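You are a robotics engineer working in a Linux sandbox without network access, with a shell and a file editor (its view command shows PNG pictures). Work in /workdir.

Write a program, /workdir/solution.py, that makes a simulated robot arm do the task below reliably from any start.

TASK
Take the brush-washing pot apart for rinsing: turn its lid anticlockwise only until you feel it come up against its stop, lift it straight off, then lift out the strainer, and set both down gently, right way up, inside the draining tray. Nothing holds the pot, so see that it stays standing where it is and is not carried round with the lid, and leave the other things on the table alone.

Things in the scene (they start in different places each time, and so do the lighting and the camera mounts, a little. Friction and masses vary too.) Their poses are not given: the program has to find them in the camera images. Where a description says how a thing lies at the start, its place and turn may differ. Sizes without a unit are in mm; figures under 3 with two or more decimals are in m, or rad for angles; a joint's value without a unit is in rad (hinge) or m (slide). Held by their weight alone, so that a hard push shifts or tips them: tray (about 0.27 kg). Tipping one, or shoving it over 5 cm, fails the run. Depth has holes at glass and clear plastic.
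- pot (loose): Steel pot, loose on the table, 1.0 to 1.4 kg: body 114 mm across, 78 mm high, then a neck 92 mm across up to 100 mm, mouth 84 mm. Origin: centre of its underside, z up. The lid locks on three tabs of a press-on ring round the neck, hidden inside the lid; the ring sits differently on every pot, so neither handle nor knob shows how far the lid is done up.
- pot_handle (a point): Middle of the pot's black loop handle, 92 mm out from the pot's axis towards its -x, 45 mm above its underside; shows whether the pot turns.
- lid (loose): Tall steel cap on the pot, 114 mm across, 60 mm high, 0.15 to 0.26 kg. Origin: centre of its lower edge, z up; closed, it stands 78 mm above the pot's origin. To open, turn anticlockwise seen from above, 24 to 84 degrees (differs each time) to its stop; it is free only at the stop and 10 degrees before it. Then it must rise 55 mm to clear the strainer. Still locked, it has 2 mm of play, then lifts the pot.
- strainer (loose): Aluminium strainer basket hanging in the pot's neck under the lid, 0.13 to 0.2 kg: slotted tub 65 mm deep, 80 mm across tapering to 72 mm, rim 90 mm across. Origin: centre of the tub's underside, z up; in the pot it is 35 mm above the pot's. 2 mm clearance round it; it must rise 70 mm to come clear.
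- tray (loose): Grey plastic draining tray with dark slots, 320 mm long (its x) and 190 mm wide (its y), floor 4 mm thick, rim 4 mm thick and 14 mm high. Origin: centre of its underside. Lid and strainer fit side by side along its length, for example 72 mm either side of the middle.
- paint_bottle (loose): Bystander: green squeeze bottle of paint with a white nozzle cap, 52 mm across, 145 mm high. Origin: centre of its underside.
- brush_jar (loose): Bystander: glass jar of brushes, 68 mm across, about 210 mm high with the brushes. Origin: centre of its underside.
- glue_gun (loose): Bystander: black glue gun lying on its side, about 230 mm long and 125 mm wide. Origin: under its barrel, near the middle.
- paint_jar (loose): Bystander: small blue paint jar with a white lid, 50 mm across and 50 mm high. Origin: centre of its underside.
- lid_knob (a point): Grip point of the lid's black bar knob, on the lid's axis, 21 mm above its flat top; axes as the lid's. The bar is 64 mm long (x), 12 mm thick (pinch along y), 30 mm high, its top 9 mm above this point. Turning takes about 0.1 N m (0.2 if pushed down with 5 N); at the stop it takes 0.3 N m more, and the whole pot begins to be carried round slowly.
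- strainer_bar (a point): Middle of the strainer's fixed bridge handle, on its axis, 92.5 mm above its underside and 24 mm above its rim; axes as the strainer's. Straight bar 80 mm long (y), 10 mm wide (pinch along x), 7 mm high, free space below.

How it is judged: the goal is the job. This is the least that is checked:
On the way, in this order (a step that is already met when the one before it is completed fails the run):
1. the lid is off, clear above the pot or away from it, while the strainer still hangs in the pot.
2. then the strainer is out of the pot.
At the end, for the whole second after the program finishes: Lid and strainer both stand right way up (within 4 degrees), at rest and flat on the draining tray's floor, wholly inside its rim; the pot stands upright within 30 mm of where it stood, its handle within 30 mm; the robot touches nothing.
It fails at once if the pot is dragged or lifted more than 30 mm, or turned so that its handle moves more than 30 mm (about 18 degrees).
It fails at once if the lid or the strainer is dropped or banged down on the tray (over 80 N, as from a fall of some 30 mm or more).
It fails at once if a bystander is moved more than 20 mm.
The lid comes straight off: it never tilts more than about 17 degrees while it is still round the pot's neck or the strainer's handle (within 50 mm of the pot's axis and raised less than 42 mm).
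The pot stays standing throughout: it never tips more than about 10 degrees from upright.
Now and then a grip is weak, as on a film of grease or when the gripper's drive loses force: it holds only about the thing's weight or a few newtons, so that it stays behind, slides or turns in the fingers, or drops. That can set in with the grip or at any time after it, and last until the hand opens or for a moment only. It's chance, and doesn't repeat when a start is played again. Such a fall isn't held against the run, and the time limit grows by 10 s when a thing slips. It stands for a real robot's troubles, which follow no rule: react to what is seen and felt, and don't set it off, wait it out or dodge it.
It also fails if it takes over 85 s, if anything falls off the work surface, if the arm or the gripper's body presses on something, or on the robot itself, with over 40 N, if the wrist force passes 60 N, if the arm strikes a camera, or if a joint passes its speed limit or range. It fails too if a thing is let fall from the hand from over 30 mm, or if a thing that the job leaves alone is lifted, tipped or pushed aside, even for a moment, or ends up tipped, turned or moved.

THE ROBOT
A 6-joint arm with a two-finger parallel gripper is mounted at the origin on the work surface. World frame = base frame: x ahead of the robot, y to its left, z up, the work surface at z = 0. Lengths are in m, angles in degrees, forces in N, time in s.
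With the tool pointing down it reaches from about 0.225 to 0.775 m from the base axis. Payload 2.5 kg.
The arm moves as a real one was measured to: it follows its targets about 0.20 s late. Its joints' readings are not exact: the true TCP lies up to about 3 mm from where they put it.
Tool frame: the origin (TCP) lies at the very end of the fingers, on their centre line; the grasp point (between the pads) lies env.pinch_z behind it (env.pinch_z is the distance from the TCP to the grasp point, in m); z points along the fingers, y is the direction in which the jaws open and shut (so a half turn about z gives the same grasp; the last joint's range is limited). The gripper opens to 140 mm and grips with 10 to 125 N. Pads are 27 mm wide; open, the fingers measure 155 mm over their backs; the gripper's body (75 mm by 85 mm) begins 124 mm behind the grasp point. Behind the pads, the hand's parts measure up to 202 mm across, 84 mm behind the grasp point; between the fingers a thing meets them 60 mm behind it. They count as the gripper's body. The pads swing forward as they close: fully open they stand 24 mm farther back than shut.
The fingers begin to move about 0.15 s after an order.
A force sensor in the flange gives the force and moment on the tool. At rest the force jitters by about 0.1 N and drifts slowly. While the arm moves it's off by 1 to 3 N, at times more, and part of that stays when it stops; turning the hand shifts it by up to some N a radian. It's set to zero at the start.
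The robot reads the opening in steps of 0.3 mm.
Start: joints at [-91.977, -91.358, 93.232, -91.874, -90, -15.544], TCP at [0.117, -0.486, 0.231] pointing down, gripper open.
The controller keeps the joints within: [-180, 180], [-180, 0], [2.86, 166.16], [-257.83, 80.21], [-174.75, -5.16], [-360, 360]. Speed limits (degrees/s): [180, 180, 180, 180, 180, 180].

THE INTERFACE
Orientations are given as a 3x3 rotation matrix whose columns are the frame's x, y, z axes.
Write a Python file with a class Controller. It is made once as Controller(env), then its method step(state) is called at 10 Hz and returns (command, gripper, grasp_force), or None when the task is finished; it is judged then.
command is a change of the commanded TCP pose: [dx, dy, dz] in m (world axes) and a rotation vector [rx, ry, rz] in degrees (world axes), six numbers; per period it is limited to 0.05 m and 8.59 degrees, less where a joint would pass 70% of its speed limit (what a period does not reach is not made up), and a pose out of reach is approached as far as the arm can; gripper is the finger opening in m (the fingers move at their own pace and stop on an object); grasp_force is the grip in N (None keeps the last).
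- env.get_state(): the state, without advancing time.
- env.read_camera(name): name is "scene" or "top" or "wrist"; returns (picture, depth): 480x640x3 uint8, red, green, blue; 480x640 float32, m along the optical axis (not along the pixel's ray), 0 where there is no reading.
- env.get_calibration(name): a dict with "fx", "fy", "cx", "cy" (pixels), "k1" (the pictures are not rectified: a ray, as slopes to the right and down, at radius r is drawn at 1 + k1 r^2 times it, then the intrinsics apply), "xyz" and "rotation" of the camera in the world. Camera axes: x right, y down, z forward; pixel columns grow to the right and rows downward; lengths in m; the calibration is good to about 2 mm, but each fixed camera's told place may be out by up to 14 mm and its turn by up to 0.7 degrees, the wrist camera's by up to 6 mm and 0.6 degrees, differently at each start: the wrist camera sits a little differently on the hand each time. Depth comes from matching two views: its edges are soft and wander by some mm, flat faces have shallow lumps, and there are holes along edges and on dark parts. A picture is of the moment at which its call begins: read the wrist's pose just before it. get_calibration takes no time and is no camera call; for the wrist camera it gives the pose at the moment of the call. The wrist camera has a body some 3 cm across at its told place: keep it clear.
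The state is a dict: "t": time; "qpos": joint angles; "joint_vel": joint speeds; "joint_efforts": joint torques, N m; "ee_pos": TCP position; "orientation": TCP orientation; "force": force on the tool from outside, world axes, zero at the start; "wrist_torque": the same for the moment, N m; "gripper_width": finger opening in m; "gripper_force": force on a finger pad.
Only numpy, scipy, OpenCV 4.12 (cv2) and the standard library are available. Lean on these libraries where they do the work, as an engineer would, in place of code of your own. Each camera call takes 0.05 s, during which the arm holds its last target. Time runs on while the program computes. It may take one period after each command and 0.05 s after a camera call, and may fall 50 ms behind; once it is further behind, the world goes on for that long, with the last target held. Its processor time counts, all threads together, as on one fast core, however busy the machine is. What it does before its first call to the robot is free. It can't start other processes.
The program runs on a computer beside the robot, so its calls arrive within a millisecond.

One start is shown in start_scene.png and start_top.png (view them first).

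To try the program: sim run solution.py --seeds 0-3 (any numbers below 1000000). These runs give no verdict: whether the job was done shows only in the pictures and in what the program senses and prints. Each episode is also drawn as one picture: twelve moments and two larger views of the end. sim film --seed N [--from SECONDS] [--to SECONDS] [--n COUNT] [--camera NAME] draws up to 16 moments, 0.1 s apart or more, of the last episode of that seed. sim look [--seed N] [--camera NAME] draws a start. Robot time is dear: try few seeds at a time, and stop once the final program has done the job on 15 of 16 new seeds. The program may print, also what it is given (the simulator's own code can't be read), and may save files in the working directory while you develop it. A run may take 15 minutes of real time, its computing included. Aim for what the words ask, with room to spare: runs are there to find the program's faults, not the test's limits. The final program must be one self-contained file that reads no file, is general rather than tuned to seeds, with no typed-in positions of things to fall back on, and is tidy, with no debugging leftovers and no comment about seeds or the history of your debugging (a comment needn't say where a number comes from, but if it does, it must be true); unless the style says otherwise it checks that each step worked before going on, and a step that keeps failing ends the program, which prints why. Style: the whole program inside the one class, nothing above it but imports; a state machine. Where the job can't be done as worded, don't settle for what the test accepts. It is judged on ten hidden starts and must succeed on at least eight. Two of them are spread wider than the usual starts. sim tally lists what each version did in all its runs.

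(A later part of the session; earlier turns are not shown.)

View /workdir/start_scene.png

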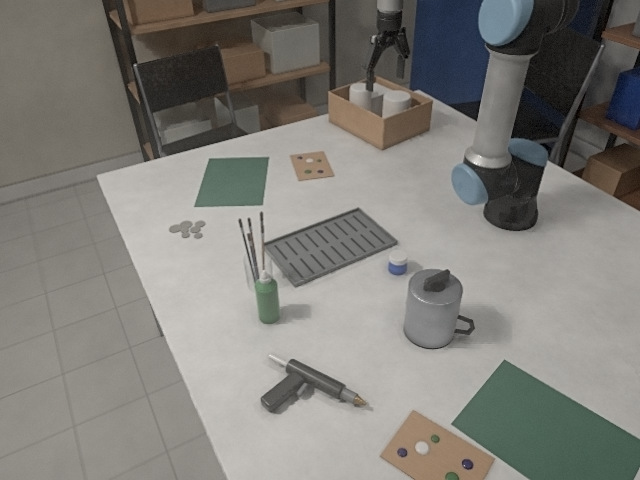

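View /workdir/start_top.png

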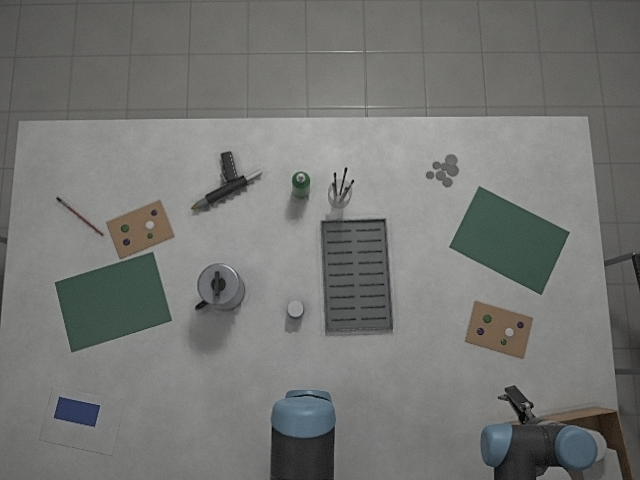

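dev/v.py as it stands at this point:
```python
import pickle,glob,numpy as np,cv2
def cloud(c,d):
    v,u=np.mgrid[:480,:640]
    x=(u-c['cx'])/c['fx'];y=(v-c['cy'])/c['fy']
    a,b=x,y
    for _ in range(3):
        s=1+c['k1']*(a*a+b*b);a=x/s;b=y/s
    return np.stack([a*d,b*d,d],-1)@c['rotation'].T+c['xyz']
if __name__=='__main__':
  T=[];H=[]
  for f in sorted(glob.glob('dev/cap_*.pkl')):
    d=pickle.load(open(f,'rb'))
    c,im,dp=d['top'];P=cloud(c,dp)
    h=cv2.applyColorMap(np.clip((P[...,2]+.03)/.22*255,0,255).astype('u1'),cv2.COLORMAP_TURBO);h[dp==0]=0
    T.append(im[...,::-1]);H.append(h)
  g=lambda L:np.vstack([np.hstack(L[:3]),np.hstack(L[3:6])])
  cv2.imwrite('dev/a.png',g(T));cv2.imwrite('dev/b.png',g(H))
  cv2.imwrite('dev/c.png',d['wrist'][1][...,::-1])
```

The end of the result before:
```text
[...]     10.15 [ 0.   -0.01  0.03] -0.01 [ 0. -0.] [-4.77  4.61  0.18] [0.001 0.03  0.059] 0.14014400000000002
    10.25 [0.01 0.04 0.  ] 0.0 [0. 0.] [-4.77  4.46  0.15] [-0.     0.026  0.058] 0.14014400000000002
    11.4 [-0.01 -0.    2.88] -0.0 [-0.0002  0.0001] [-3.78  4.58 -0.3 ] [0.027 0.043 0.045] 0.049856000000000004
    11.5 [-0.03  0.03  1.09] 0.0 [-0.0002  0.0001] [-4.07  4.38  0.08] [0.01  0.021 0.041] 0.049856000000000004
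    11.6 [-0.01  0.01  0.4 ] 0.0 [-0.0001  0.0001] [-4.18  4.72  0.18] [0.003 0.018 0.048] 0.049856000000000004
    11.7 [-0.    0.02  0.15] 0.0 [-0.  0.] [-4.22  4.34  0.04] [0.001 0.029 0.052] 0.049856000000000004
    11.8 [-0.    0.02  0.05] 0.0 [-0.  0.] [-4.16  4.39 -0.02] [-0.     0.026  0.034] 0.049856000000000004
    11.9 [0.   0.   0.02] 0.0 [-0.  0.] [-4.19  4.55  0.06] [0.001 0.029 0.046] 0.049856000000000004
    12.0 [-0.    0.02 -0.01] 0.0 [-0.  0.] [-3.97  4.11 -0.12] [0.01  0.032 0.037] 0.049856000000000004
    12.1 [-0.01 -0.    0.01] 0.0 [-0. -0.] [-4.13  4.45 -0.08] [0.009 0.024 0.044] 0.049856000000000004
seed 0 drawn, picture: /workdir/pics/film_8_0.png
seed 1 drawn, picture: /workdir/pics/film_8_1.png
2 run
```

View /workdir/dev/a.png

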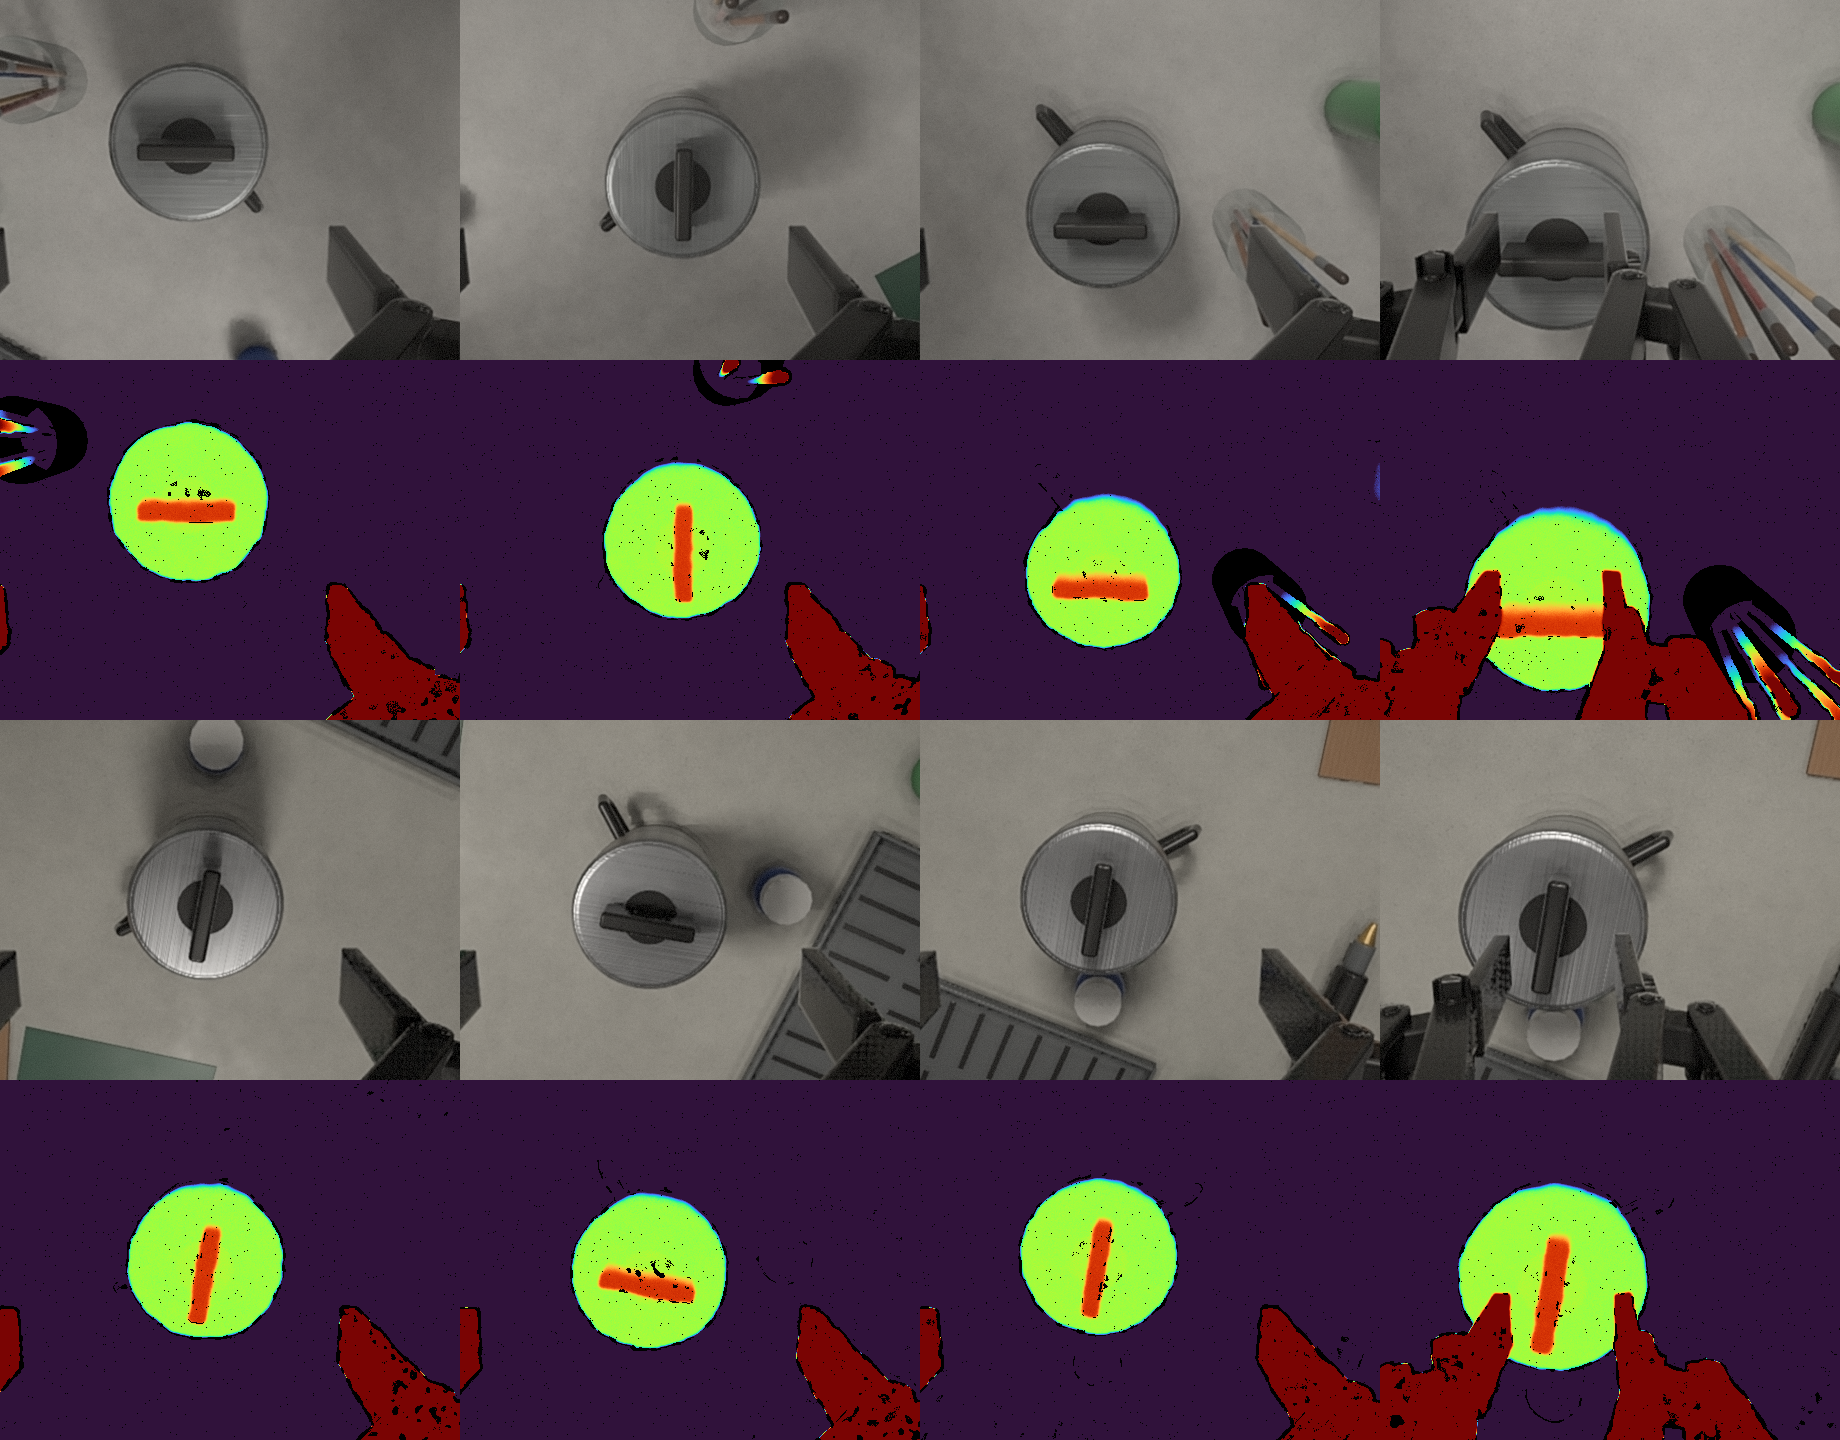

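```bash
cd /workdir; cat > dev/p.py <<'E'
import sys;sys.path.insert(0,'dev')
from v import *
from scipy.optimize import least_squares
def project(c,P):
    q=(P-c['xyz'])@c['rotation'];s=q[...,:2]/q[...,2:]
    s=s*(1+c['k1']*(s*s).sum(-1,keepdims=True))
    return (s*[c['fx'],c['fy']]+[c['cx'],c['cy']]).astype('f4')
def ortho(c,im,xy,z,half,res):
    g=np.arange(-half,half+res/2,res);X,Y=np.meshgrid(g+xy[0],g+xy[1])
    return cv2.remap(im,project(c,np.dstack([X,Y,X*0+z])),None,cv2.INTER_LINEAR)
O=[]
for f in sorted(glob.glob('dev/w_*.pkl')):
    D=pickle.load(open(f,'rb'));o=[]
    for st,c,im,dp in D[:3]:
        P=cloud(c,dp);ok=(dp>0)&(np.linalg.norm(P[...,:2]-st['ee_pos'][:2],axis=-1)<.095)
        z=P[...,2];m=(ok&(z>.12)&(z<.19))
        zl=np.median(z[m]);B=P[m&(z>zl+.02)];zt=np.median(B[:,2])
        m=cv2.morphologyEx(m.astype('u1'),cv2.MORPH_CLOSE,np.ones((5,5)))
        ct=max(cv2.findContours(m,cv2.RETR_EXTERNAL,cv2.CHAIN_APPROX_NONE)[0],key=len)[:,0]
        r=cloud(c,np.ones((480,640)))[ct[:,1],ct[:,0]]-c['xyz'];E=c['xyz']+r*((zl-c['xyz'][2])/r[:,2:])
        s=least_squares(lambda x:np.linalg.norm(E[:,:2]-x[:2],axis=1)-x[2],[*E[:,:2].mean(0),.057],loss='soft_l1',f_scale=.001).x
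        v=np.linalg.eigh(np.cov(B[:,:2].T))[1][:,1]
        print((s*1e3).round(1),(B.mean(0)*1e3).round(1),round(zl*1e3,1),round(zt*1e3,1),round(np.degrees(np.arctan2(v[1],v[0]))%180,1),'table',np.median(z[(dp>0)&(z<.02)]).round(4))
        a=ortho(c,im,s,zl,.07,.0004);cv2.circle(a,(175,175),142,(255,0,0));b=ortho(c,im,s,zt,.07,.0004);cv2.drawMarker(b,(175,175),(255,0,0));o.append(np.vstack([a,b]))
    O+=o
cv2.imwrite('dev/a.png',np.hstack(O)[...,::-1])
O=[]
for f in sorted(glob.glob('dev/cap_*.pkl')):
    c,im,dp=pickle.load(open(f,'rb'))['top']
    a=ortho(c,im,[.55,0],.008,.5,.0025);g=cv2.cvtColor(a,cv2.COLOR_RGB2GRAY)
    lg=np.log(g+5.).astype('f4')
    bh=cv2.morphologyEx(lg,cv2.MORPH_BLACKHAT,np.ones((5,5)))
    O.append(np.vstack([a[:,50:350],cv2.cvtColor(np.clip(bh*400,0,255).astype('u1'),cv2.COLOR_GRAY2RGB)[:,50:350]]))
cv2.imwrite('dev/b.png',np.hstack(O)[...,::-1])
E
python3 dev/p.py
```

View /workdir/dev/a.png

View /workdir/dev/b.png

```text
[ 605.5 -174.2   54.8] [ 605.6 -174.4  167.8] 139.6 168.6 29.7 table 0.0026
[ 598.6 -173.3   55.4] [ 598.6 -173.7  168. ] 139.7 168.8 30.0 table 0.0022
[ 597.4 -180.1   55.5] [ 598.6 -180.4  167.5] 139.8 168.7 28.7 table 0.0023
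[507.1 196.6  55.2] [506.9 197.  168.4] 139.7 169.2 110.1 table 0.002
[506.1 195.1  55.4] [505.7 194.9 168. ] 139.8 169.1 109.3 table 0.0026
[507.9 193.7  55.2] [508.1 194.3 168.6] 139.8 169.4 110.1 table 0.0018
```

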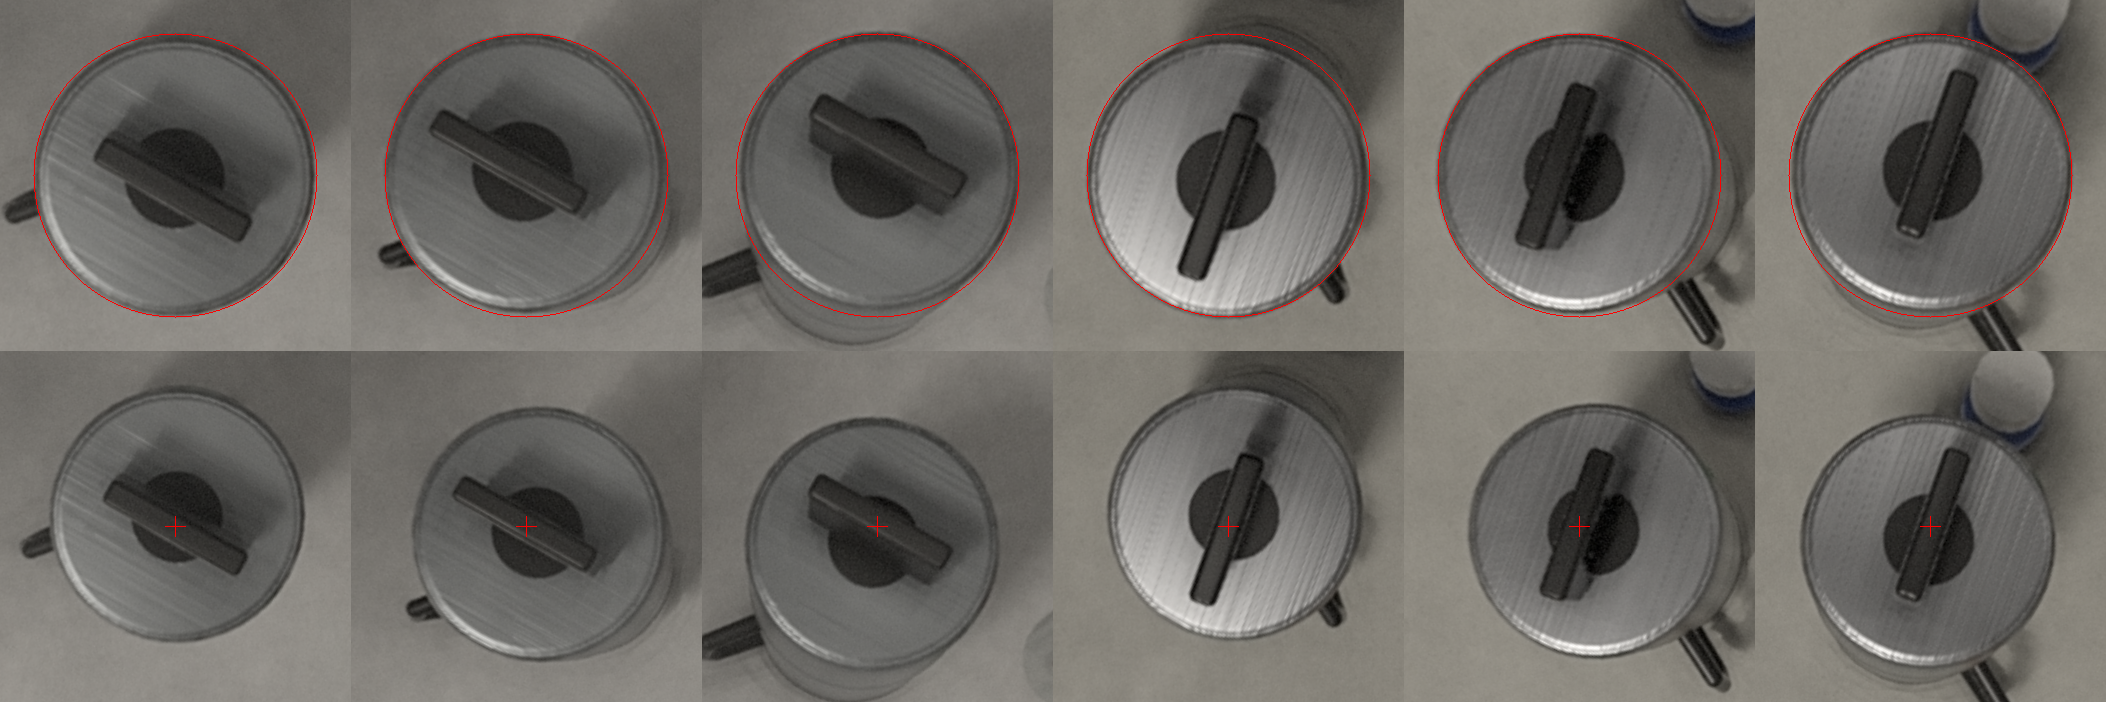

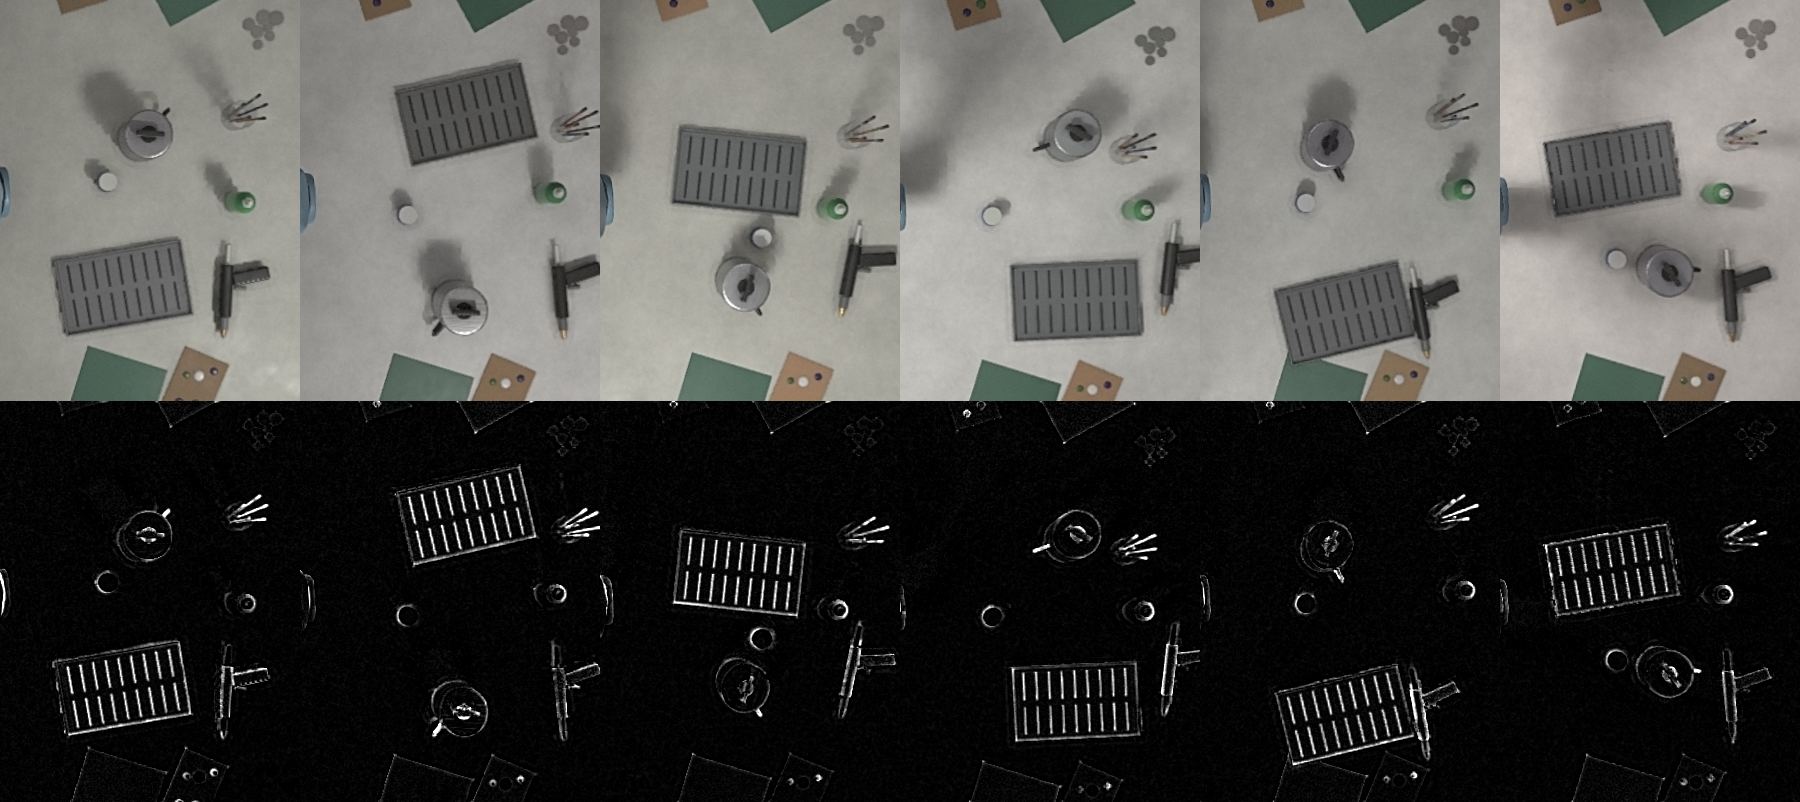

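```bash
cd /workdir; cat > solution.py <<'E'
from types import SimpleNamespace

import cv2
import numpy as np
from scipy.ndimage import maximum_filter1d, uniform_filter1d
from scipy.optimize import least_squares
from scipy.spatial.transform import Rotation


class Controller:
    """Unlocks the pot's lid by feel, then stands lid and strainer in the tray.

    A state machine: each state is a generator that yields one command per
    period and returns the name of the next state. The hand always points down,
    so its pose is a position (m) and a yaw (degrees).
    """

    class Failure(Exception):
        """A step cannot be completed."""

    PERIOD = 0.1
    TRAVEL_Z = 0.25         # the fingertips clear everything on the table
    OPEN = 0.14
    GRIP_FORCE = 50.0
    MAX_GRIPS = 5           # per part

    POT_RADIUS = 0.057
    TRAY_HALF = np.array([0.160, 0.095])
    TRAY_WALL = 0.004       # thickness of floor and rim

    TURN_SPEED = 12.0       # degrees/s
    TURN_LIMIT = 100.0
    TURN_TORQUE = 0.10      # N m, of a freely turning lid
    STOP_TORQUE = 0.15      # N m more than that means the stop
    BACK_OFF = 4.0          # degrees, into the free range before the stop

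    MAP_CELL = 0.005
    MAP_HALF = 0.9

    def __init__(self, env):
        self.env = env
        # Heights are above the part's underside, but for `seat` (its underside
        # while on the pot) and `clear` (its underside when well above the pot).
        self.lid = SimpleNamespace(
            name="lid", radius=0.057, ring=0.060, top=0.090, bar_length=0.064,
            bar_width=0.012, tips=0.066, opening=0.045, seat=0.078, clear=0.150,
            along_tray=0.064, grips=0)
        self.strainer = SimpleNamespace(
            name="strainer", radius=0.045, ring=0.0685, top=0.096, bar_length=0.080,
            bar_width=0.010, tips=0.077, opening=0.036, seat=0.035, clear=0.122,
            along_tray=0.082, grips=0)
        self.part = self.lid
        self.state = env.get_state()
        self.pos = np.array(self.state["ee_pos"])
        self.yaw = self.heading(self.state["orientation"][:, 0])
        self.opening = self.OPEN
        self.wrist_fix = np.zeros(3)    # wrist camera's error, in tool axes
        self.phase = "survey"
        self.running = self.survey()

    def step(self, state):
        self.state = state
        while self.phase != "done":
            try:
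                return next(self.running)
            except StopIteration as ended:
                self.phase = ended.value
                if self.phase != "done":
                    self.running = getattr(self, self.phase)()
            except self.Failure as why:
                print(f"Giving up in state '{self.phase}' ({self.part.name}): {why}")
                self.phase = "done"
        return None

    # ------------------------------------------------------------------ states

    def survey(self):
        """Find pot, tray and obstacles with the top camera."""
        for _ in range(3):
            view = self.top_view()
            self.pot = self.find_pot(view)
            self.tray = self.find_tray(view)
            if self.pot is not None and self.tray is not None:
                self.heights = self.height_map(view)
                self.map_corner = np.full(2, -self.MAP_HALF)
                return "calibrate"
            yield from self.wait(0.2)
        raise self.Failure("the top camera does not show both pot and tray")

    def calibrate(self):
        """See the lid from two sides, which cancels the wrist camera's error."""
        facing = self.heading(self.pot)
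        seen = []
        for yaw in (facing - 90, facing + 90):
            yield from self.travel(self.pot, yaw)
            found = yield from self.sight(self.lid, self.pot)
            if found is None:
                raise self.Failure("the wrist camera does not show the lid")
            seen.append(found)
        centre = (seen[0].xy + seen[1].xy) / 2
        error = np.append(centre - seen[1].xy, self.lid.seat - seen[1].base)
        if np.linalg.norm(error) > 0.02:
            raise self.Failure("the two views of the lid disagree")
        self.wrist_fix = self.state["orientation"].T @ error
        top_camera_error = centre - self.pot
        self.tray.xy += top_camera_error
        self.map_corner += top_camera_error
        self.pot = centre
        self.lid.xy, self.strainer.xy = centre.copy(), centre.copy()
        self.choose_places()
        return "look"

    def look(self):
        """See where the present part is, and decide what it still needs."""
        part = self.part
        yield from self.travel(part.xy, self.yaw)
        found = yield from self.sight(part, part.xy)
        if found is None:
            yield from self.travel(part.xy, self.yaw - np.copysign(120, self.yaw))
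            found = yield from self.sight(part, part.xy)
        if found is None:
            raise self.Failure("it is not to be seen standing right way up")
        part.xy, part.base, part.angle = found.xy, found.base, found.angle
        part.on_pot = np.linalg.norm(part.xy - self.pot) < 0.03
        if not self.stands_in_tray(part, found):
            return "grip"
        if part is self.strainer:
            return "confirm"
        self.add_obstacle(part.xy, part.radius, part.base + part.top)
        self.part = self.strainer
        return "look"

    def grip(self):
        """Pinch the middle of the part's bar."""
        part = self.part
        part.grips += 1
        if part.grips > self.MAX_GRIPS:
            raise self.Failure(f"not in the tray after {self.MAX_GRIPS} grips")
        self.opening = part.opening
        yield from self.move([*part.xy, self.TRAVEL_Z], self.aligned(part.angle))
        z = part.base + part.tips
        yield from self.move([*part.xy, z + 0.035])
        yield from self.settle()
        if (yield from self.feel_down(z, 0.04, 8.0)):
            return "release"
        self.opening = 0.0
        yield from self.await_fingers()
        if not self.holding():
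            return "release"
        return "unlock" if part is self.lid and part.on_pot else "lift"

    def unlock(self):
        """Turn the lid anticlockwise until the torque steps up at its stop."""
        rest = (yield from self.average("wrist_torque"))[2]
        start = self.yaw
        history = [self.TURN_TORQUE] * 6
        while self.yaw - start < self.TURN_LIMIT:
            yield self.command(self.pos, self.yaw + self.TURN_SPEED * self.PERIOD)
            if not self.holding():
                return "release"
            torque = rest - self.state["wrist_torque"][2]
            running = max(np.median(history[-12:-3]), self.TURN_TORQUE / 2)
            if torque > running + self.STOP_TORQUE:
                yield self.command(self.pos, self.actual_yaw() - self.BACK_OFF)
                yield from self.settle()
                return "lift"
            history.append(torque)
        return "release"

    def lift(self):
        """Raise the part straight up, stopping if the pot's weight comes with it."""
        part = self.part
        if not part.on_pot:
            yield from self.move(self.pos + [0, 0, 0.025], speed=0.05)
            return "carry"
        rest = yield from self.average("force")
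        low = self.pos.copy()
        while self.pos[2] < part.clear + part.tips:
            risen = self.pos[2] - low[2]
            speed = np.interp(risen, [0.008, 0.03], [0.01, 0.06])
            yield self.command(self.pos + [0, 0, speed * self.PERIOD], self.yaw)
            if not self.holding():
                return "release"
            if rest[2] - self.state["force"][2] > 7.5:
                yield from self.move(low, speed=0.03)
                yield from self.settle()
                return "release"
        yield from self.settle()
        return "carry"

    def carry(self):
        """Take the part to its place, as low as the things on the way allow."""
        part = self.part
        path = self.plan_carry(part)
        yaws = np.linspace(self.yaw, self.aligned(part.place_yaw), len(path))
        for pos, yaw in zip(path, yaws):
            yield self.command(pos, yaw)
            part.xy = np.array(self.state["ee_pos"][:2])
            if not self.pinching():
                return "release"
        yield from self.settle()
        part.xy = self.pos[:2].copy()
        return "set_down"

    def set_down(self):
        """Lower the part until the tray's floor is felt."""
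        floor = self.TRAY_WALL + self.part.tips
        yield from self.move([*self.pos[:2], floor + 0.028])
        yield from self.settle()
        if not (yield from self.feel_down(floor + 0.006, 0.02, 4.0)):
            yield from self.feel_down(floor - 0.005, 0.006, 3.0)
        return "release"

    def release(self):
        """Let go and withdraw upwards."""
        self.opening = self.part.opening
        yield from self.await_fingers()
        yield from self.move([*self.pos[:2], self.TRAVEL_Z])
        return "look"

    def confirm(self):
        """Check that the lid, too, is still in its place."""
        found = yield from self.sight(self.lid, self.lid.xy)
        if found is None:
            yield from self.travel(self.lid.xy, self.yaw)
            found = yield from self.sight(self.lid, self.lid.xy)
        if found is None or not self.stands_in_tray(self.lid, found):
            self.part = self.lid
            return "look"
        print("Lid and strainer stand in the tray.")
        return "done"

    # ------------------------------------------------------- motion and feeling

    def command(self, pos, yaw):
        pos = np.array(pos, float)
        change = np.concatenate([pos - self.pos, [0, 0, yaw - self.yaw]])
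        self.pos, self.yaw = pos, yaw
        return change, self.opening, self.GRIP_FORCE

    def wait(self, seconds):
        for _ in range(round(seconds / self.PERIOD)):
            yield self.command(self.pos, self.yaw)

    def ease(self, distance, speed, turn=0.0):
        """Fractions of a move, one per period, with a soft start and end."""
        seconds = max(1.5 * distance / speed, 1.5 * abs(turn) / 80, 1.8 * distance ** 0.5)
        u = np.linspace(0, 1, int(seconds / self.PERIOD) + 2)[1:]
        return u * u * (3 - 2 * u)

    def move(self, pos, yaw=None, speed=0.25):
        start, start_yaw = self.pos, self.yaw
        shift = np.asarray(pos) - start
        turn = 0.0 if yaw is None else yaw - start_yaw
        for u in self.ease(np.linalg.norm(shift), speed, turn):
            yield self.command(start + u * shift, start_yaw + u * turn)

    def travel(self, xy, yaw):
        """Swing the open hand round the base to above xy, and come to rest."""
        self.opening = self.OPEN
        start = np.array([np.hypot(*self.pos[:2]), self.heading(self.pos), self.pos[2], self.yaw])
        change = np.array([np.hypot(*xy), self.heading(xy), self.TRAVEL_Z, yaw]) - start
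        distance = np.linalg.norm([*xy, self.TRAVEL_Z] - self.pos)
        for u in self.ease(distance, 0.4, change[3]):
            radius, bearing, z, heading = start + u * change
            yield self.command([*(radius * self.direction(bearing)), z], heading)
        yield from self.settle()
        yield from self.await_fingers()

    def settle(self):
        """Wait until the arm has caught up with its target."""
        for _ in range(20):
            yield self.command(self.pos, self.yaw)
            if (np.linalg.norm(self.state["ee_pos"] - self.pos) < 0.0005
                    and abs(self.actual_yaw() - self.yaw) < 0.3):
                return
        if np.linalg.norm(self.state["ee_pos"] - self.pos) > 0.005:
            raise self.Failure("the arm does not reach its target")

    def await_fingers(self):
        """Wait until the fingers have arrived, or stopped on something."""
        widths = [self.state["gripper_width"]]
        while abs(widths[-1] - self.opening) > 0.002 and len(widths) < 30:
            yield self.command(self.pos, self.yaw)
            widths.append(self.state["gripper_width"])
            if len(widths) > 4 and np.ptp(widths[-3:]) < 0.0005:
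                return

    def average(self, key):
        readings = []
        for _ in range(3):
            yield self.command(self.pos, self.yaw)
            readings.append(self.state[key])
        return np.mean(readings, axis=0)

    def feel_down(self, z, speed, limit):
        """Descend to z; True, and stopped short, if the force rose by `limit`."""
        rest = self.state["force"][2]
        while self.state["ee_pos"][2] > z + 0.0005:
            target = max(z, self.pos[2] - speed * self.PERIOD)
            arrived = target == self.pos[2]
            yield self.command([*self.pos[:2], target], self.yaw)
            if self.state["force"][2] - rest > limit:
                yield self.command([*self.pos[:2], self.state["ee_pos"][2]], self.yaw)
                return True
            if arrived and np.abs(self.state["joint_vel"]).max() < 0.2:
                break
        return False

    def pinching(self):
        """Something is between the fingers."""
        return self.state["gripper_width"] > self.part.bar_width / 2

    def holding(self):
        """The bar lies flat between the pads."""
        return abs(self.state["gripper_width"] - self.part.bar_width) < 0.004

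    def actual_yaw(self):
        return self.yaw + self.wrap(self.heading(self.state["orientation"][:, 0]) - self.yaw, 360)

    def aligned(self, angle):
        """The nearest yaw along a line at `angle` that keeps the last joint in range."""
        yaw = self.yaw + self.wrap(angle - self.yaw, 180)
        return yaw - np.copysign(180, yaw) if abs(yaw) > 220 else yaw

    # ---------------------------------------------------------------- planning

    def cells(self):
        """World xy of each cell of the height map."""
        rows, columns = np.indices(self.heights.shape)
        return np.dstack([columns, rows]) * self.MAP_CELL + self.map_corner

    def add_obstacle(self, xy, radius, height):
        self.heights[np.linalg.norm(self.cells() - xy, axis=2) < radius] = height

    def choose_places(self):
        """Give the lid the roomier end of the tray, and turn the hand's narrow
        side to the nearest tall thing at either end."""
        tall = self.cells()[self.heights > 0.11]
        axis = self.direction(self.tray.angle)

        def nearest_tall(xy):
            return (tall - xy)[np.linalg.norm(tall - xy, axis=1).argmin()]

        end = max((1, -1), key=lambda s: np.linalg.norm(
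            nearest_tall(self.tray.xy + s * axis * self.lid.along_tray)))
        for part, side in ((self.lid, end), (self.strainer, -end)):
            part.place = self.tray.xy + side * axis * part.along_tray
            part.place_yaw = self.heading(nearest_tall(part.place))
        self.add_obstacle(self.pot, self.POT_RADIUS + 0.02, 0.0)
        self.add_obstacle(self.pot, self.POT_RADIUS, self.strainer.clear)

    def plan_carry(self, part):
        """TCP positions, one per period, along the lowest of a fan of arcs."""
        size = 2 * round((part.radius + 0.025) / self.MAP_CELL) + 1
        footprint = cv2.getStructuringElement(cv2.MORPH_ELLIPSE, (size, size))
        needed = np.maximum(cv2.dilate(self.heights, footprint), 0.018) + 0.02
        start, across = self.pos[:2], part.place - self.pos[:2]
        u = np.linspace(0, 1, 80)[:, None]
        best = None
        for bulge in np.linspace(-0.15, 0.15, 11):
            xy = start + u * across + 4 * u * (1 - u) * bulge * self.direction(self.heading(across) + 90)
            column, row = np.rint((xy - self.map_corner) / self.MAP_CELL).astype(int).T
            reach = np.linalg.norm(xy, axis=1)
            if bulge and (reach.min() < 0.27 or reach.max() > 0.74):
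                continue
            z = needed[row, column] + part.tips
            z = uniform_filter1d(maximum_filter1d(z, 9), 9)
            length = np.linalg.norm(np.diff(xy, axis=0), axis=1).sum()
            cost = length * z.mean() + 0.1 * z.max()
            if best is None or cost < best[0]:
                best = cost, np.column_stack([xy, z])
        path = np.vstack([self.pos, best[1]])
        along = np.append(0, np.cumsum(np.linalg.norm(np.diff(path, axis=0), axis=1)))
        at = along[-1] * self.ease(along[-1], 0.2, self.aligned(part.place_yaw) - self.yaw)
        return np.column_stack([np.interp(at, along, axis) for axis in path.T])

    def stands_in_tray(self, part, found):
        offset = found.xy - self.tray.xy
        local = [offset @ self.direction(self.tray.angle + turn) for turn in (0, 90)]
        room = self.TRAY_HALF - self.TRAY_WALL - part.radius - np.abs(local)
        return room.min() > 0.008 and abs(found.base - self.TRAY_WALL) < 0.007 and found.tilt < 4

    # ------------------------------------------------------------------ vision

    def take_view(self, name):
        """A picture with its calibration, and its pixels' rays in camera axes."""
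        view = SimpleNamespace(**self.env.get_calibration(name))
        view.picture, view.depth = self.env.read_camera(name)
        rows, columns = np.indices(view.depth.shape, np.float32)
        x, y = (columns - view.cx) / view.fx, (rows - view.cy) / view.fy
        stretch = 1 + view.k1 * (x * x + y * y)
        view.rays = np.dstack([x / stretch, y / stretch, np.ones_like(x)])
        view.valid = view.depth > 0
        return view

    @staticmethod
    def cloud(view):
        return (view.rays * view.depth[..., None]) @ view.rotation.T + view.xyz

    def top_view(self):
        """The top camera's view, its pose levelled against the table."""
        view = self.take_view("top")
        sample = self.cloud(view)[::6, ::6][view.valid[::6, ::6]]
        plane = np.zeros(3)
        for band in (0.05, 0.02, 0.008):
            table = sample[np.abs(sample[:, 2] - sample[:, :2] @ plane[:2] - plane[2]) < band]
            plane = self.fit_plane(table)
        level = Rotation.from_rotvec([-plane[1], plane[0], 0]).as_matrix()
        view.rotation = level @ view.rotation
        view.xyz = view.xyz - [0, 0, view.xyz[:2] @ plane[:2] + plane[2]]
        view.points = self.cloud(view)
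        return view

    def find_pot(self, view):
        """Axis of the round, lid-sized patch at the height of the closed lid."""
        z = view.points[..., 2]
        lid_z = self.lid.seat + self.lid.ring
        mask = (view.valid & (z > lid_z - 0.025) & (z < lid_z + 0.045)).astype(np.uint8)
        mask = cv2.morphologyEx(mask, cv2.MORPH_CLOSE, np.ones((3, 3)))
        mask = cv2.morphologyEx(mask, cv2.MORPH_OPEN, np.ones((5, 5)))
        best, least = None, 0.015
        for contour in cv2.findContours(mask, cv2.RETR_EXTERNAL, cv2.CHAIN_APPROX_NONE)[0]:
            edge = self.on_level(view, contour, lid_z)
            centre, radius = self.fit_circle(edge)
            misfit = abs(radius - self.lid.radius) + 2 * np.linalg.norm(edge - centre, axis=1).std()
            if misfit < least and np.hypot(*centre) < 0.8 and centre[0] > 0.2:
                best, least = centre, misfit
        return best

    def find_tray(self, view):
        """Match the tray's dark lines, slots and rim, in a plan view of the table."""
        cell, corner = 0.0025, np.array([0.1, -0.65])
        rows, columns = np.indices((520, 340))
        plan = np.dstack([columns * cell + corner[0], rows * cell + corner[1],
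                          np.full(rows.shape, self.TRAY_WALL)])
        ray = (plan - view.xyz) @ view.rotation
        slope = ray[..., :2] / ray[..., 2:]
        slope *= 1 + view.k1 * (slope ** 2).sum(axis=2, keepdims=True)
        pixels = (slope * [view.fx, view.fy] + [view.cx, view.cy]).astype(np.float32)
        grey = cv2.cvtColor(view.picture, cv2.COLOR_RGB2GRAY).astype(np.float32)
        shade = np.log(cv2.remap(grey, pixels, None, cv2.INTER_LINEAR) + 5)
        lines = np.minimum(cv2.morphologyEx(shade, cv2.MORPH_BLACKHAT, np.ones((5, 5))), 0.4)
        lines = cv2.GaussianBlur(lines, (0, 0), 1.2)

        rim = (self.TRAY_HALF - self.TRAY_WALL / 2) * [[1, 1], [1, -1], [-1, -1], [-1, 1], [1, 1]]
        strokes = [rim] + [np.array([[0.032 * k, side * 0.010], [0.032 * k, side * 0.074]])
                           for k in range(-4, 5) for side in (1, -1)]
        half = 78

        def match(angle):
            axes = np.array([self.direction(angle), self.direction(angle + 90)])
            drawn = np.zeros((2 * half + 1, 2 * half + 1), np.uint8)
            cv2.polylines(drawn, [np.rint(16 * (s @ axes / cell + half)).astype(np.int32) for s in strokes],
                          False, 255, 1, cv2.LINE_AA, 4)
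            template = cv2.GaussianBlur(drawn.astype(np.float32), (0, 0), 1.2)
            template -= template.mean()
            _, score, _, at = cv2.minMaxLoc(cv2.matchTemplate(lines, template, cv2.TM_CCORR))
            patch = lines[at[1]:at[1] + len(drawn), at[0]:at[0] + len(drawn)]
            return score, angle, at, np.corrcoef(patch.ravel(), template.ravel())[0, 1]

        rough = max(map(match, range(-90, 90, 4)))[1]
        _, angle, at, likeness = max(map(match, rough + np.arange(-3, 3.1, 0.75)))
        if likeness < 0.35:
            return None
        return SimpleNamespace(xy=corner + (np.array(at) + half) * cell, angle=angle, likeness=likeness)

    def height_map(self, view):
        """Heights of the things on the table, leaving out the arm's hand."""
        z = np.where(view.valid, view.points[..., 2], 0).astype(np.float32)
        raised = view.valid & (z > 0.015) & (z < 0.26) & (cv2.medianBlur(z, 3) > 0.015)
        points = view.points[raised]
        size = round(2 * self.MAP_HALF / self.MAP_CELL)
        index = np.rint((points[:, :2] + self.MAP_HALF) / self.MAP_CELL).astype(int)
        inside = ((index >= 0) & (index < size)).all(axis=1)
        heights = np.zeros((size, size), np.float32)
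        np.maximum.at(heights, (index[inside, 1], index[inside, 0]), points[inside, 2])
        return heights

    def sight(self, part, near):
        """The part's pose from the wrist camera, averaged over two pictures, or None."""
        seen = []
        for _ in range(4):
            view = self.take_view("wrist")
            view.xyz = view.xyz + self.state["orientation"] @ self.wrist_fix
            found = self.find_part(view, part, near)
            if found is not None:
                seen.append(found)
            if len(seen) == 2:
                a, b = seen
                return SimpleNamespace(
                    xy=(a.xy + b.xy) / 2, base=(a.base + b.base) / 2, tilt=(a.tilt + b.tilt) / 2,
                    angle=a.angle + self.wrap(b.angle - a.angle, 180) / 2)
            yield self.command(self.pos, self.yaw)
        return None

    def find_part(self, view, part, near):
        """Slice the depth picture ever lower until a bar shows on the part's round outline."""
        view.points = self.cloud(view)
        x, y, z = np.moveaxis(view.points, 2, 0)
        usable = view.valid & (z < self.pos[2] - 0.02) & (np.hypot(x - near[0], y - near[1]) < 0.25)
        view.z = cv2.medianBlur(np.where(usable, z, 0).astype(np.float32), 5)
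        for level in np.arange(0.21, 0.06, -0.006):
            mask = (view.z > level).astype(np.uint8)
            for contour in cv2.findContours(mask, cv2.RETR_EXTERNAL, cv2.CHAIN_APPROX_SIMPLE)[0]:
                centre, sides, _ = cv2.minAreaRect(self.on_level(view, contour, level).astype(np.float32))
                if abs(max(sides) - part.bar_length) < 0.008 and 0.006 < min(sides) < 0.022:
                    found = self.measure_part(view, part, np.array(centre), level)
                    if found is not None:
                        return found
        return None

    def measure_part(self, view, part, centre, level):
        """Pose of the part whose bar rises above `level` at `centre`; None if it is not that part."""
        x, y, z = np.moveaxis(view.points, 2, 0)
        distance = np.where(view.valid, np.hypot(x - centre[0], y - centre[1]), np.inf)
        middle = (distance < 0.02) & (z > level)
        if middle.sum() < 30:
            return None
        top = np.percentile(z[middle], 70)
        bar = view.points[(distance < part.bar_length / 2 + 0.006) & (np.abs(z - top) < 0.012)]
        angle = self.heading(np.linalg.eigh(np.cov(bar[:, :2].T))[1][:, 1])
        ring_z = top - part.top + part.ring
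        body = ((distance < part.radius + 0.015) & (view.z > ring_z - 0.013)).astype(np.uint8)
        body = cv2.morphologyEx(body, cv2.MORPH_CLOSE, np.ones((5, 5)))
        outline = max(cv2.findContours(body, cv2.RETR_EXTERNAL, cv2.CHAIN_APPROX_NONE)[0], key=len)
        xy, radius = self.fit_circle(self.on_level(view, outline, ring_z))
        if abs(radius - part.radius) > 0.006 or np.linalg.norm(xy - centre) > 0.012:
            return None
        band = np.abs(np.hypot(x - xy[0], y - xy[1]) - 0.042) < 0.002
        ring = view.points[band & view.valid & (np.abs(z - ring_z) < 0.013)]
        if len(ring) < 50:
            return None
        tilt = np.degrees(np.arctan(np.hypot(*self.fit_plane(ring)[:2])))
        return SimpleNamespace(xy=xy, base=top - part.top, angle=angle, tilt=tilt,
                               radius=radius, bar=bar.mean(axis=0))

    # ---------------------------------------------------------------- geometry

    @staticmethod
    def on_level(view, contour, z):
        """World xy at which the rays of a contour's pixels pass the height z."""
        rays = view.rays[contour[:, 0, 1], contour[:, 0, 0]] @ view.rotation.T
        return view.xyz[:2] + rays[:, :2] * (z - view.xyz[2]) / rays[:, 2:]

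    @staticmethod
    def fit_circle(points):
        centre = points.mean(axis=0)
        guess = [*centre, np.linalg.norm(points - centre, axis=1).mean()]
        fit = least_squares(lambda c: np.linalg.norm(points - c[:2], axis=1) - c[2], guess,
                            loss="cauchy", f_scale=0.0015, max_nfev=20).x
        return fit[:2], fit[2]

    @staticmethod
    def fit_plane(points):
        """(a, b, c) of z = a x + b y + c."""
        design = np.column_stack([points[:, :2], np.ones(len(points))])
        return np.linalg.lstsq(design, points[:, 2], rcond=None)[0]

    @staticmethod
    def heading(vector):
        return np.degrees(np.arctan2(vector[1], vector[0]))

    @staticmethod
    def direction(angle):
        return np.array([np.cos(np.radians(angle)), np.sin(np.radians(angle))])

    @staticmethod
    def wrap(angle, period):
        return (angle + period / 2) % period - period / 2
E
cat > dev/wrap.py <<'E'


import pickle, time, os
Base = Controller
class Controller(Base):
    def __init__(s, env):
        s.log=[]; s.views=[]; s.last=None; s.tag='%d'%(time.time()*1000%1e9); s.ev=[]
        super().__init__(env)
    def take_view(s,name):
        v=super().take_view(name)
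        s.views.append((s.state['t'],name,s.phase,s.part.name,s.pos.copy(),s.wrist_fix.copy(),s.state['orientation'],{k:x for k,x in vars(v).items() if k not in('rays','valid')}))
        return v
    def sight(s,part,near):
        f=yield from super().sight(part,near)
        if f is None: print('   sight',part.name,None)
        else: print('   sight',part.name,(f.xy*1e3).round(1),'base %.1f ang %.1f tilt %.1f'%(f.base*1e3,f.angle%180,f.tilt))
        return f
    def step(s,st):
        r=super().step(st)
        k=(s.phase,s.part.name)
        if k!=s.last:
            s.ev.append('%.1f %s'%(st['t'],s.phase)); s.last=k
            if s.phase in('look','done','confirm'): print(' | '.join(s.ev)); s.ev=[]
            if s.phase=='calibrate': print('tag',s.tag,'pot',s.pot.round(3),s.tray)
        s.log.append((s.phase,s.part.name,dict(st),s.pos.copy(),s.yaw))
        if r is None or (st['t']>83 and len(s.log)%10==0):
            pickle.dump(dict(log=s.log,views=s.views,tray=vars(s.tray),pot=s.pot,fix=s.wrist_fix,heights=s.heights),open('/workdir/dev/run_%s.pkl'%s.tag,'wb'))
        return r
E
cat > dev/go.sh <<'E'
cd /workdir; cat solution.py dev/wrap.py $2 > dev/logged.py; sim run dev/logged.py --seeds $1 | cut -c1-260
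E
cat > dev/l.py <<'E'
import pickle,sys,numpy as np
d=pickle.load(open('dev/run_%s.pkl'%sys.argv[1],'rb'));a,b=float(sys.argv[2]),float(sys.argv[3]);k=int(sys.argv[4]) if len(sys.argv)>4 else 1
np.set_printoptions(suppress=True,linewidth=200)
for ph,pn,st,p,y in d['log'][::k]:
    if a<=st['t']<=b:
        R=st['orientation']
        print('%.1f %-6s z%.1f/%.1f y%.1f/%.1f'%(st['t'],ph[:6],st['ee_pos'][2]*1e3,p[2]*1e3,np.degrees(np.arctan2(R[1,0],R[0,0])),y),'F %.1f %.1f %.1f'%tuple(st['force']),'T %.2f %.2f %.3f'%tuple(st['wrist_torque']),'w%.1f g%.1f'%(st['gripper_width']*1e3,st['gripper_force']))
E
bash dev/go.sh 0-1
```

```text
seed 0: ran (49.02 s, 0.17 s of it while the program computed)
  peaks (forces smoothed over 0.04 s; joint_speed as a share of its limit): {'wrist_N': 8.97, 'joint_speed': 0.44}
  printed:
    tag 217581227 pot [0.523 0.196] namespace(xy=array([ 0.5275, -0.0775]), angle=np.float64(6.0), likeness=np.float64(0.8137275579836128))
       sight lid [507.6 196.8] base 80.0 ang 109.9 tilt 0.3
       sight lid [508.  193.9] base 80.3 ang 109.8 tilt 1.1
    0.0 calibrate | 7.7 look
       sight lid [507.3 195.1] base 77.5 ang 109.0 tilt 1.1
    8.6 grip | 11.5 unlock | 18.7 lift | 21.8 carry | 24.9 set_down | 28.2 release | 29.6 look
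       sight lid [446.3 -85.5] base 3.5 ang 74.5 tilt 1.2
    30.4 look
       sight strainer [507.  195.1] base 34.5 ang 105.1 tilt 1.3
    32.2 grip | 35.6 lift | 39.0 carry | 42.1 set_down | 45.3 release | 46.7 look
       sight strainer [590.7 -69.5] base 3.8 ang 32.0 tilt 1.8
    47.5 confirm
       sight lid [449.2 -83.6] base 5.5 ang 74.4 tilt 1.1
    Lid and strainer stand in the tray.
    47.7 done
seed 1: ran (47.41 s, 0.16 s of it while the program computed)
  peaks (forces smoothed over 0.04 s; joint_speed as a share of its limit): {'wrist_N': 4.2, 'joint_speed': 0.44}
  printed:
    tag 217581226 pot [ 0.597 -0.169] namespace(xy=array([0.6225, 0.2325]), angle=np.float64(-2.75), likeness=np.float64(0.8318499343049129))
       sight lid [ 606.7 -178.2] base 79.7 ang 29.6 tilt 0.3
       sight lid [ 596.9 -177. ] base 79.7 ang 29.6 tilt 1.0
    0.0 calibrate | 6.9 look
       sight lid [ 602.  -178.2] base 77.9 ang 29.6 tilt 0.8
    7.7 grip | 11.4 unlock | 15.0 lift | 18.2 carry | 22.2 set_down | 25.2 release | 26.6 look
       sight lid [561.7 226.2] base 4.1 ang 132.1 tilt 0.7
    27.4 look
       sight strainer [ 601.3 -177.3] base 35.3 ang 96.2 tilt 1.5
    29.6 grip | 33.1 lift | 36.5 carry | 40.6 set_down | 43.7 release | 45.1 look
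       sight strainer [708.1 216.9] base 4.7 ang 102.9 tilt 2.0
    45.9 confirm
       sight lid [564.7 227.8] base 5.3 ang 131.9 tilt 0.8
    Lid and strainer stand in the tray.
    46.1 done
seed 0 drawn, picture: /workdir/pics/film_10_0.png
seed 1 drawn, picture: /workdir/pics/film_10_1.png
2 run
```

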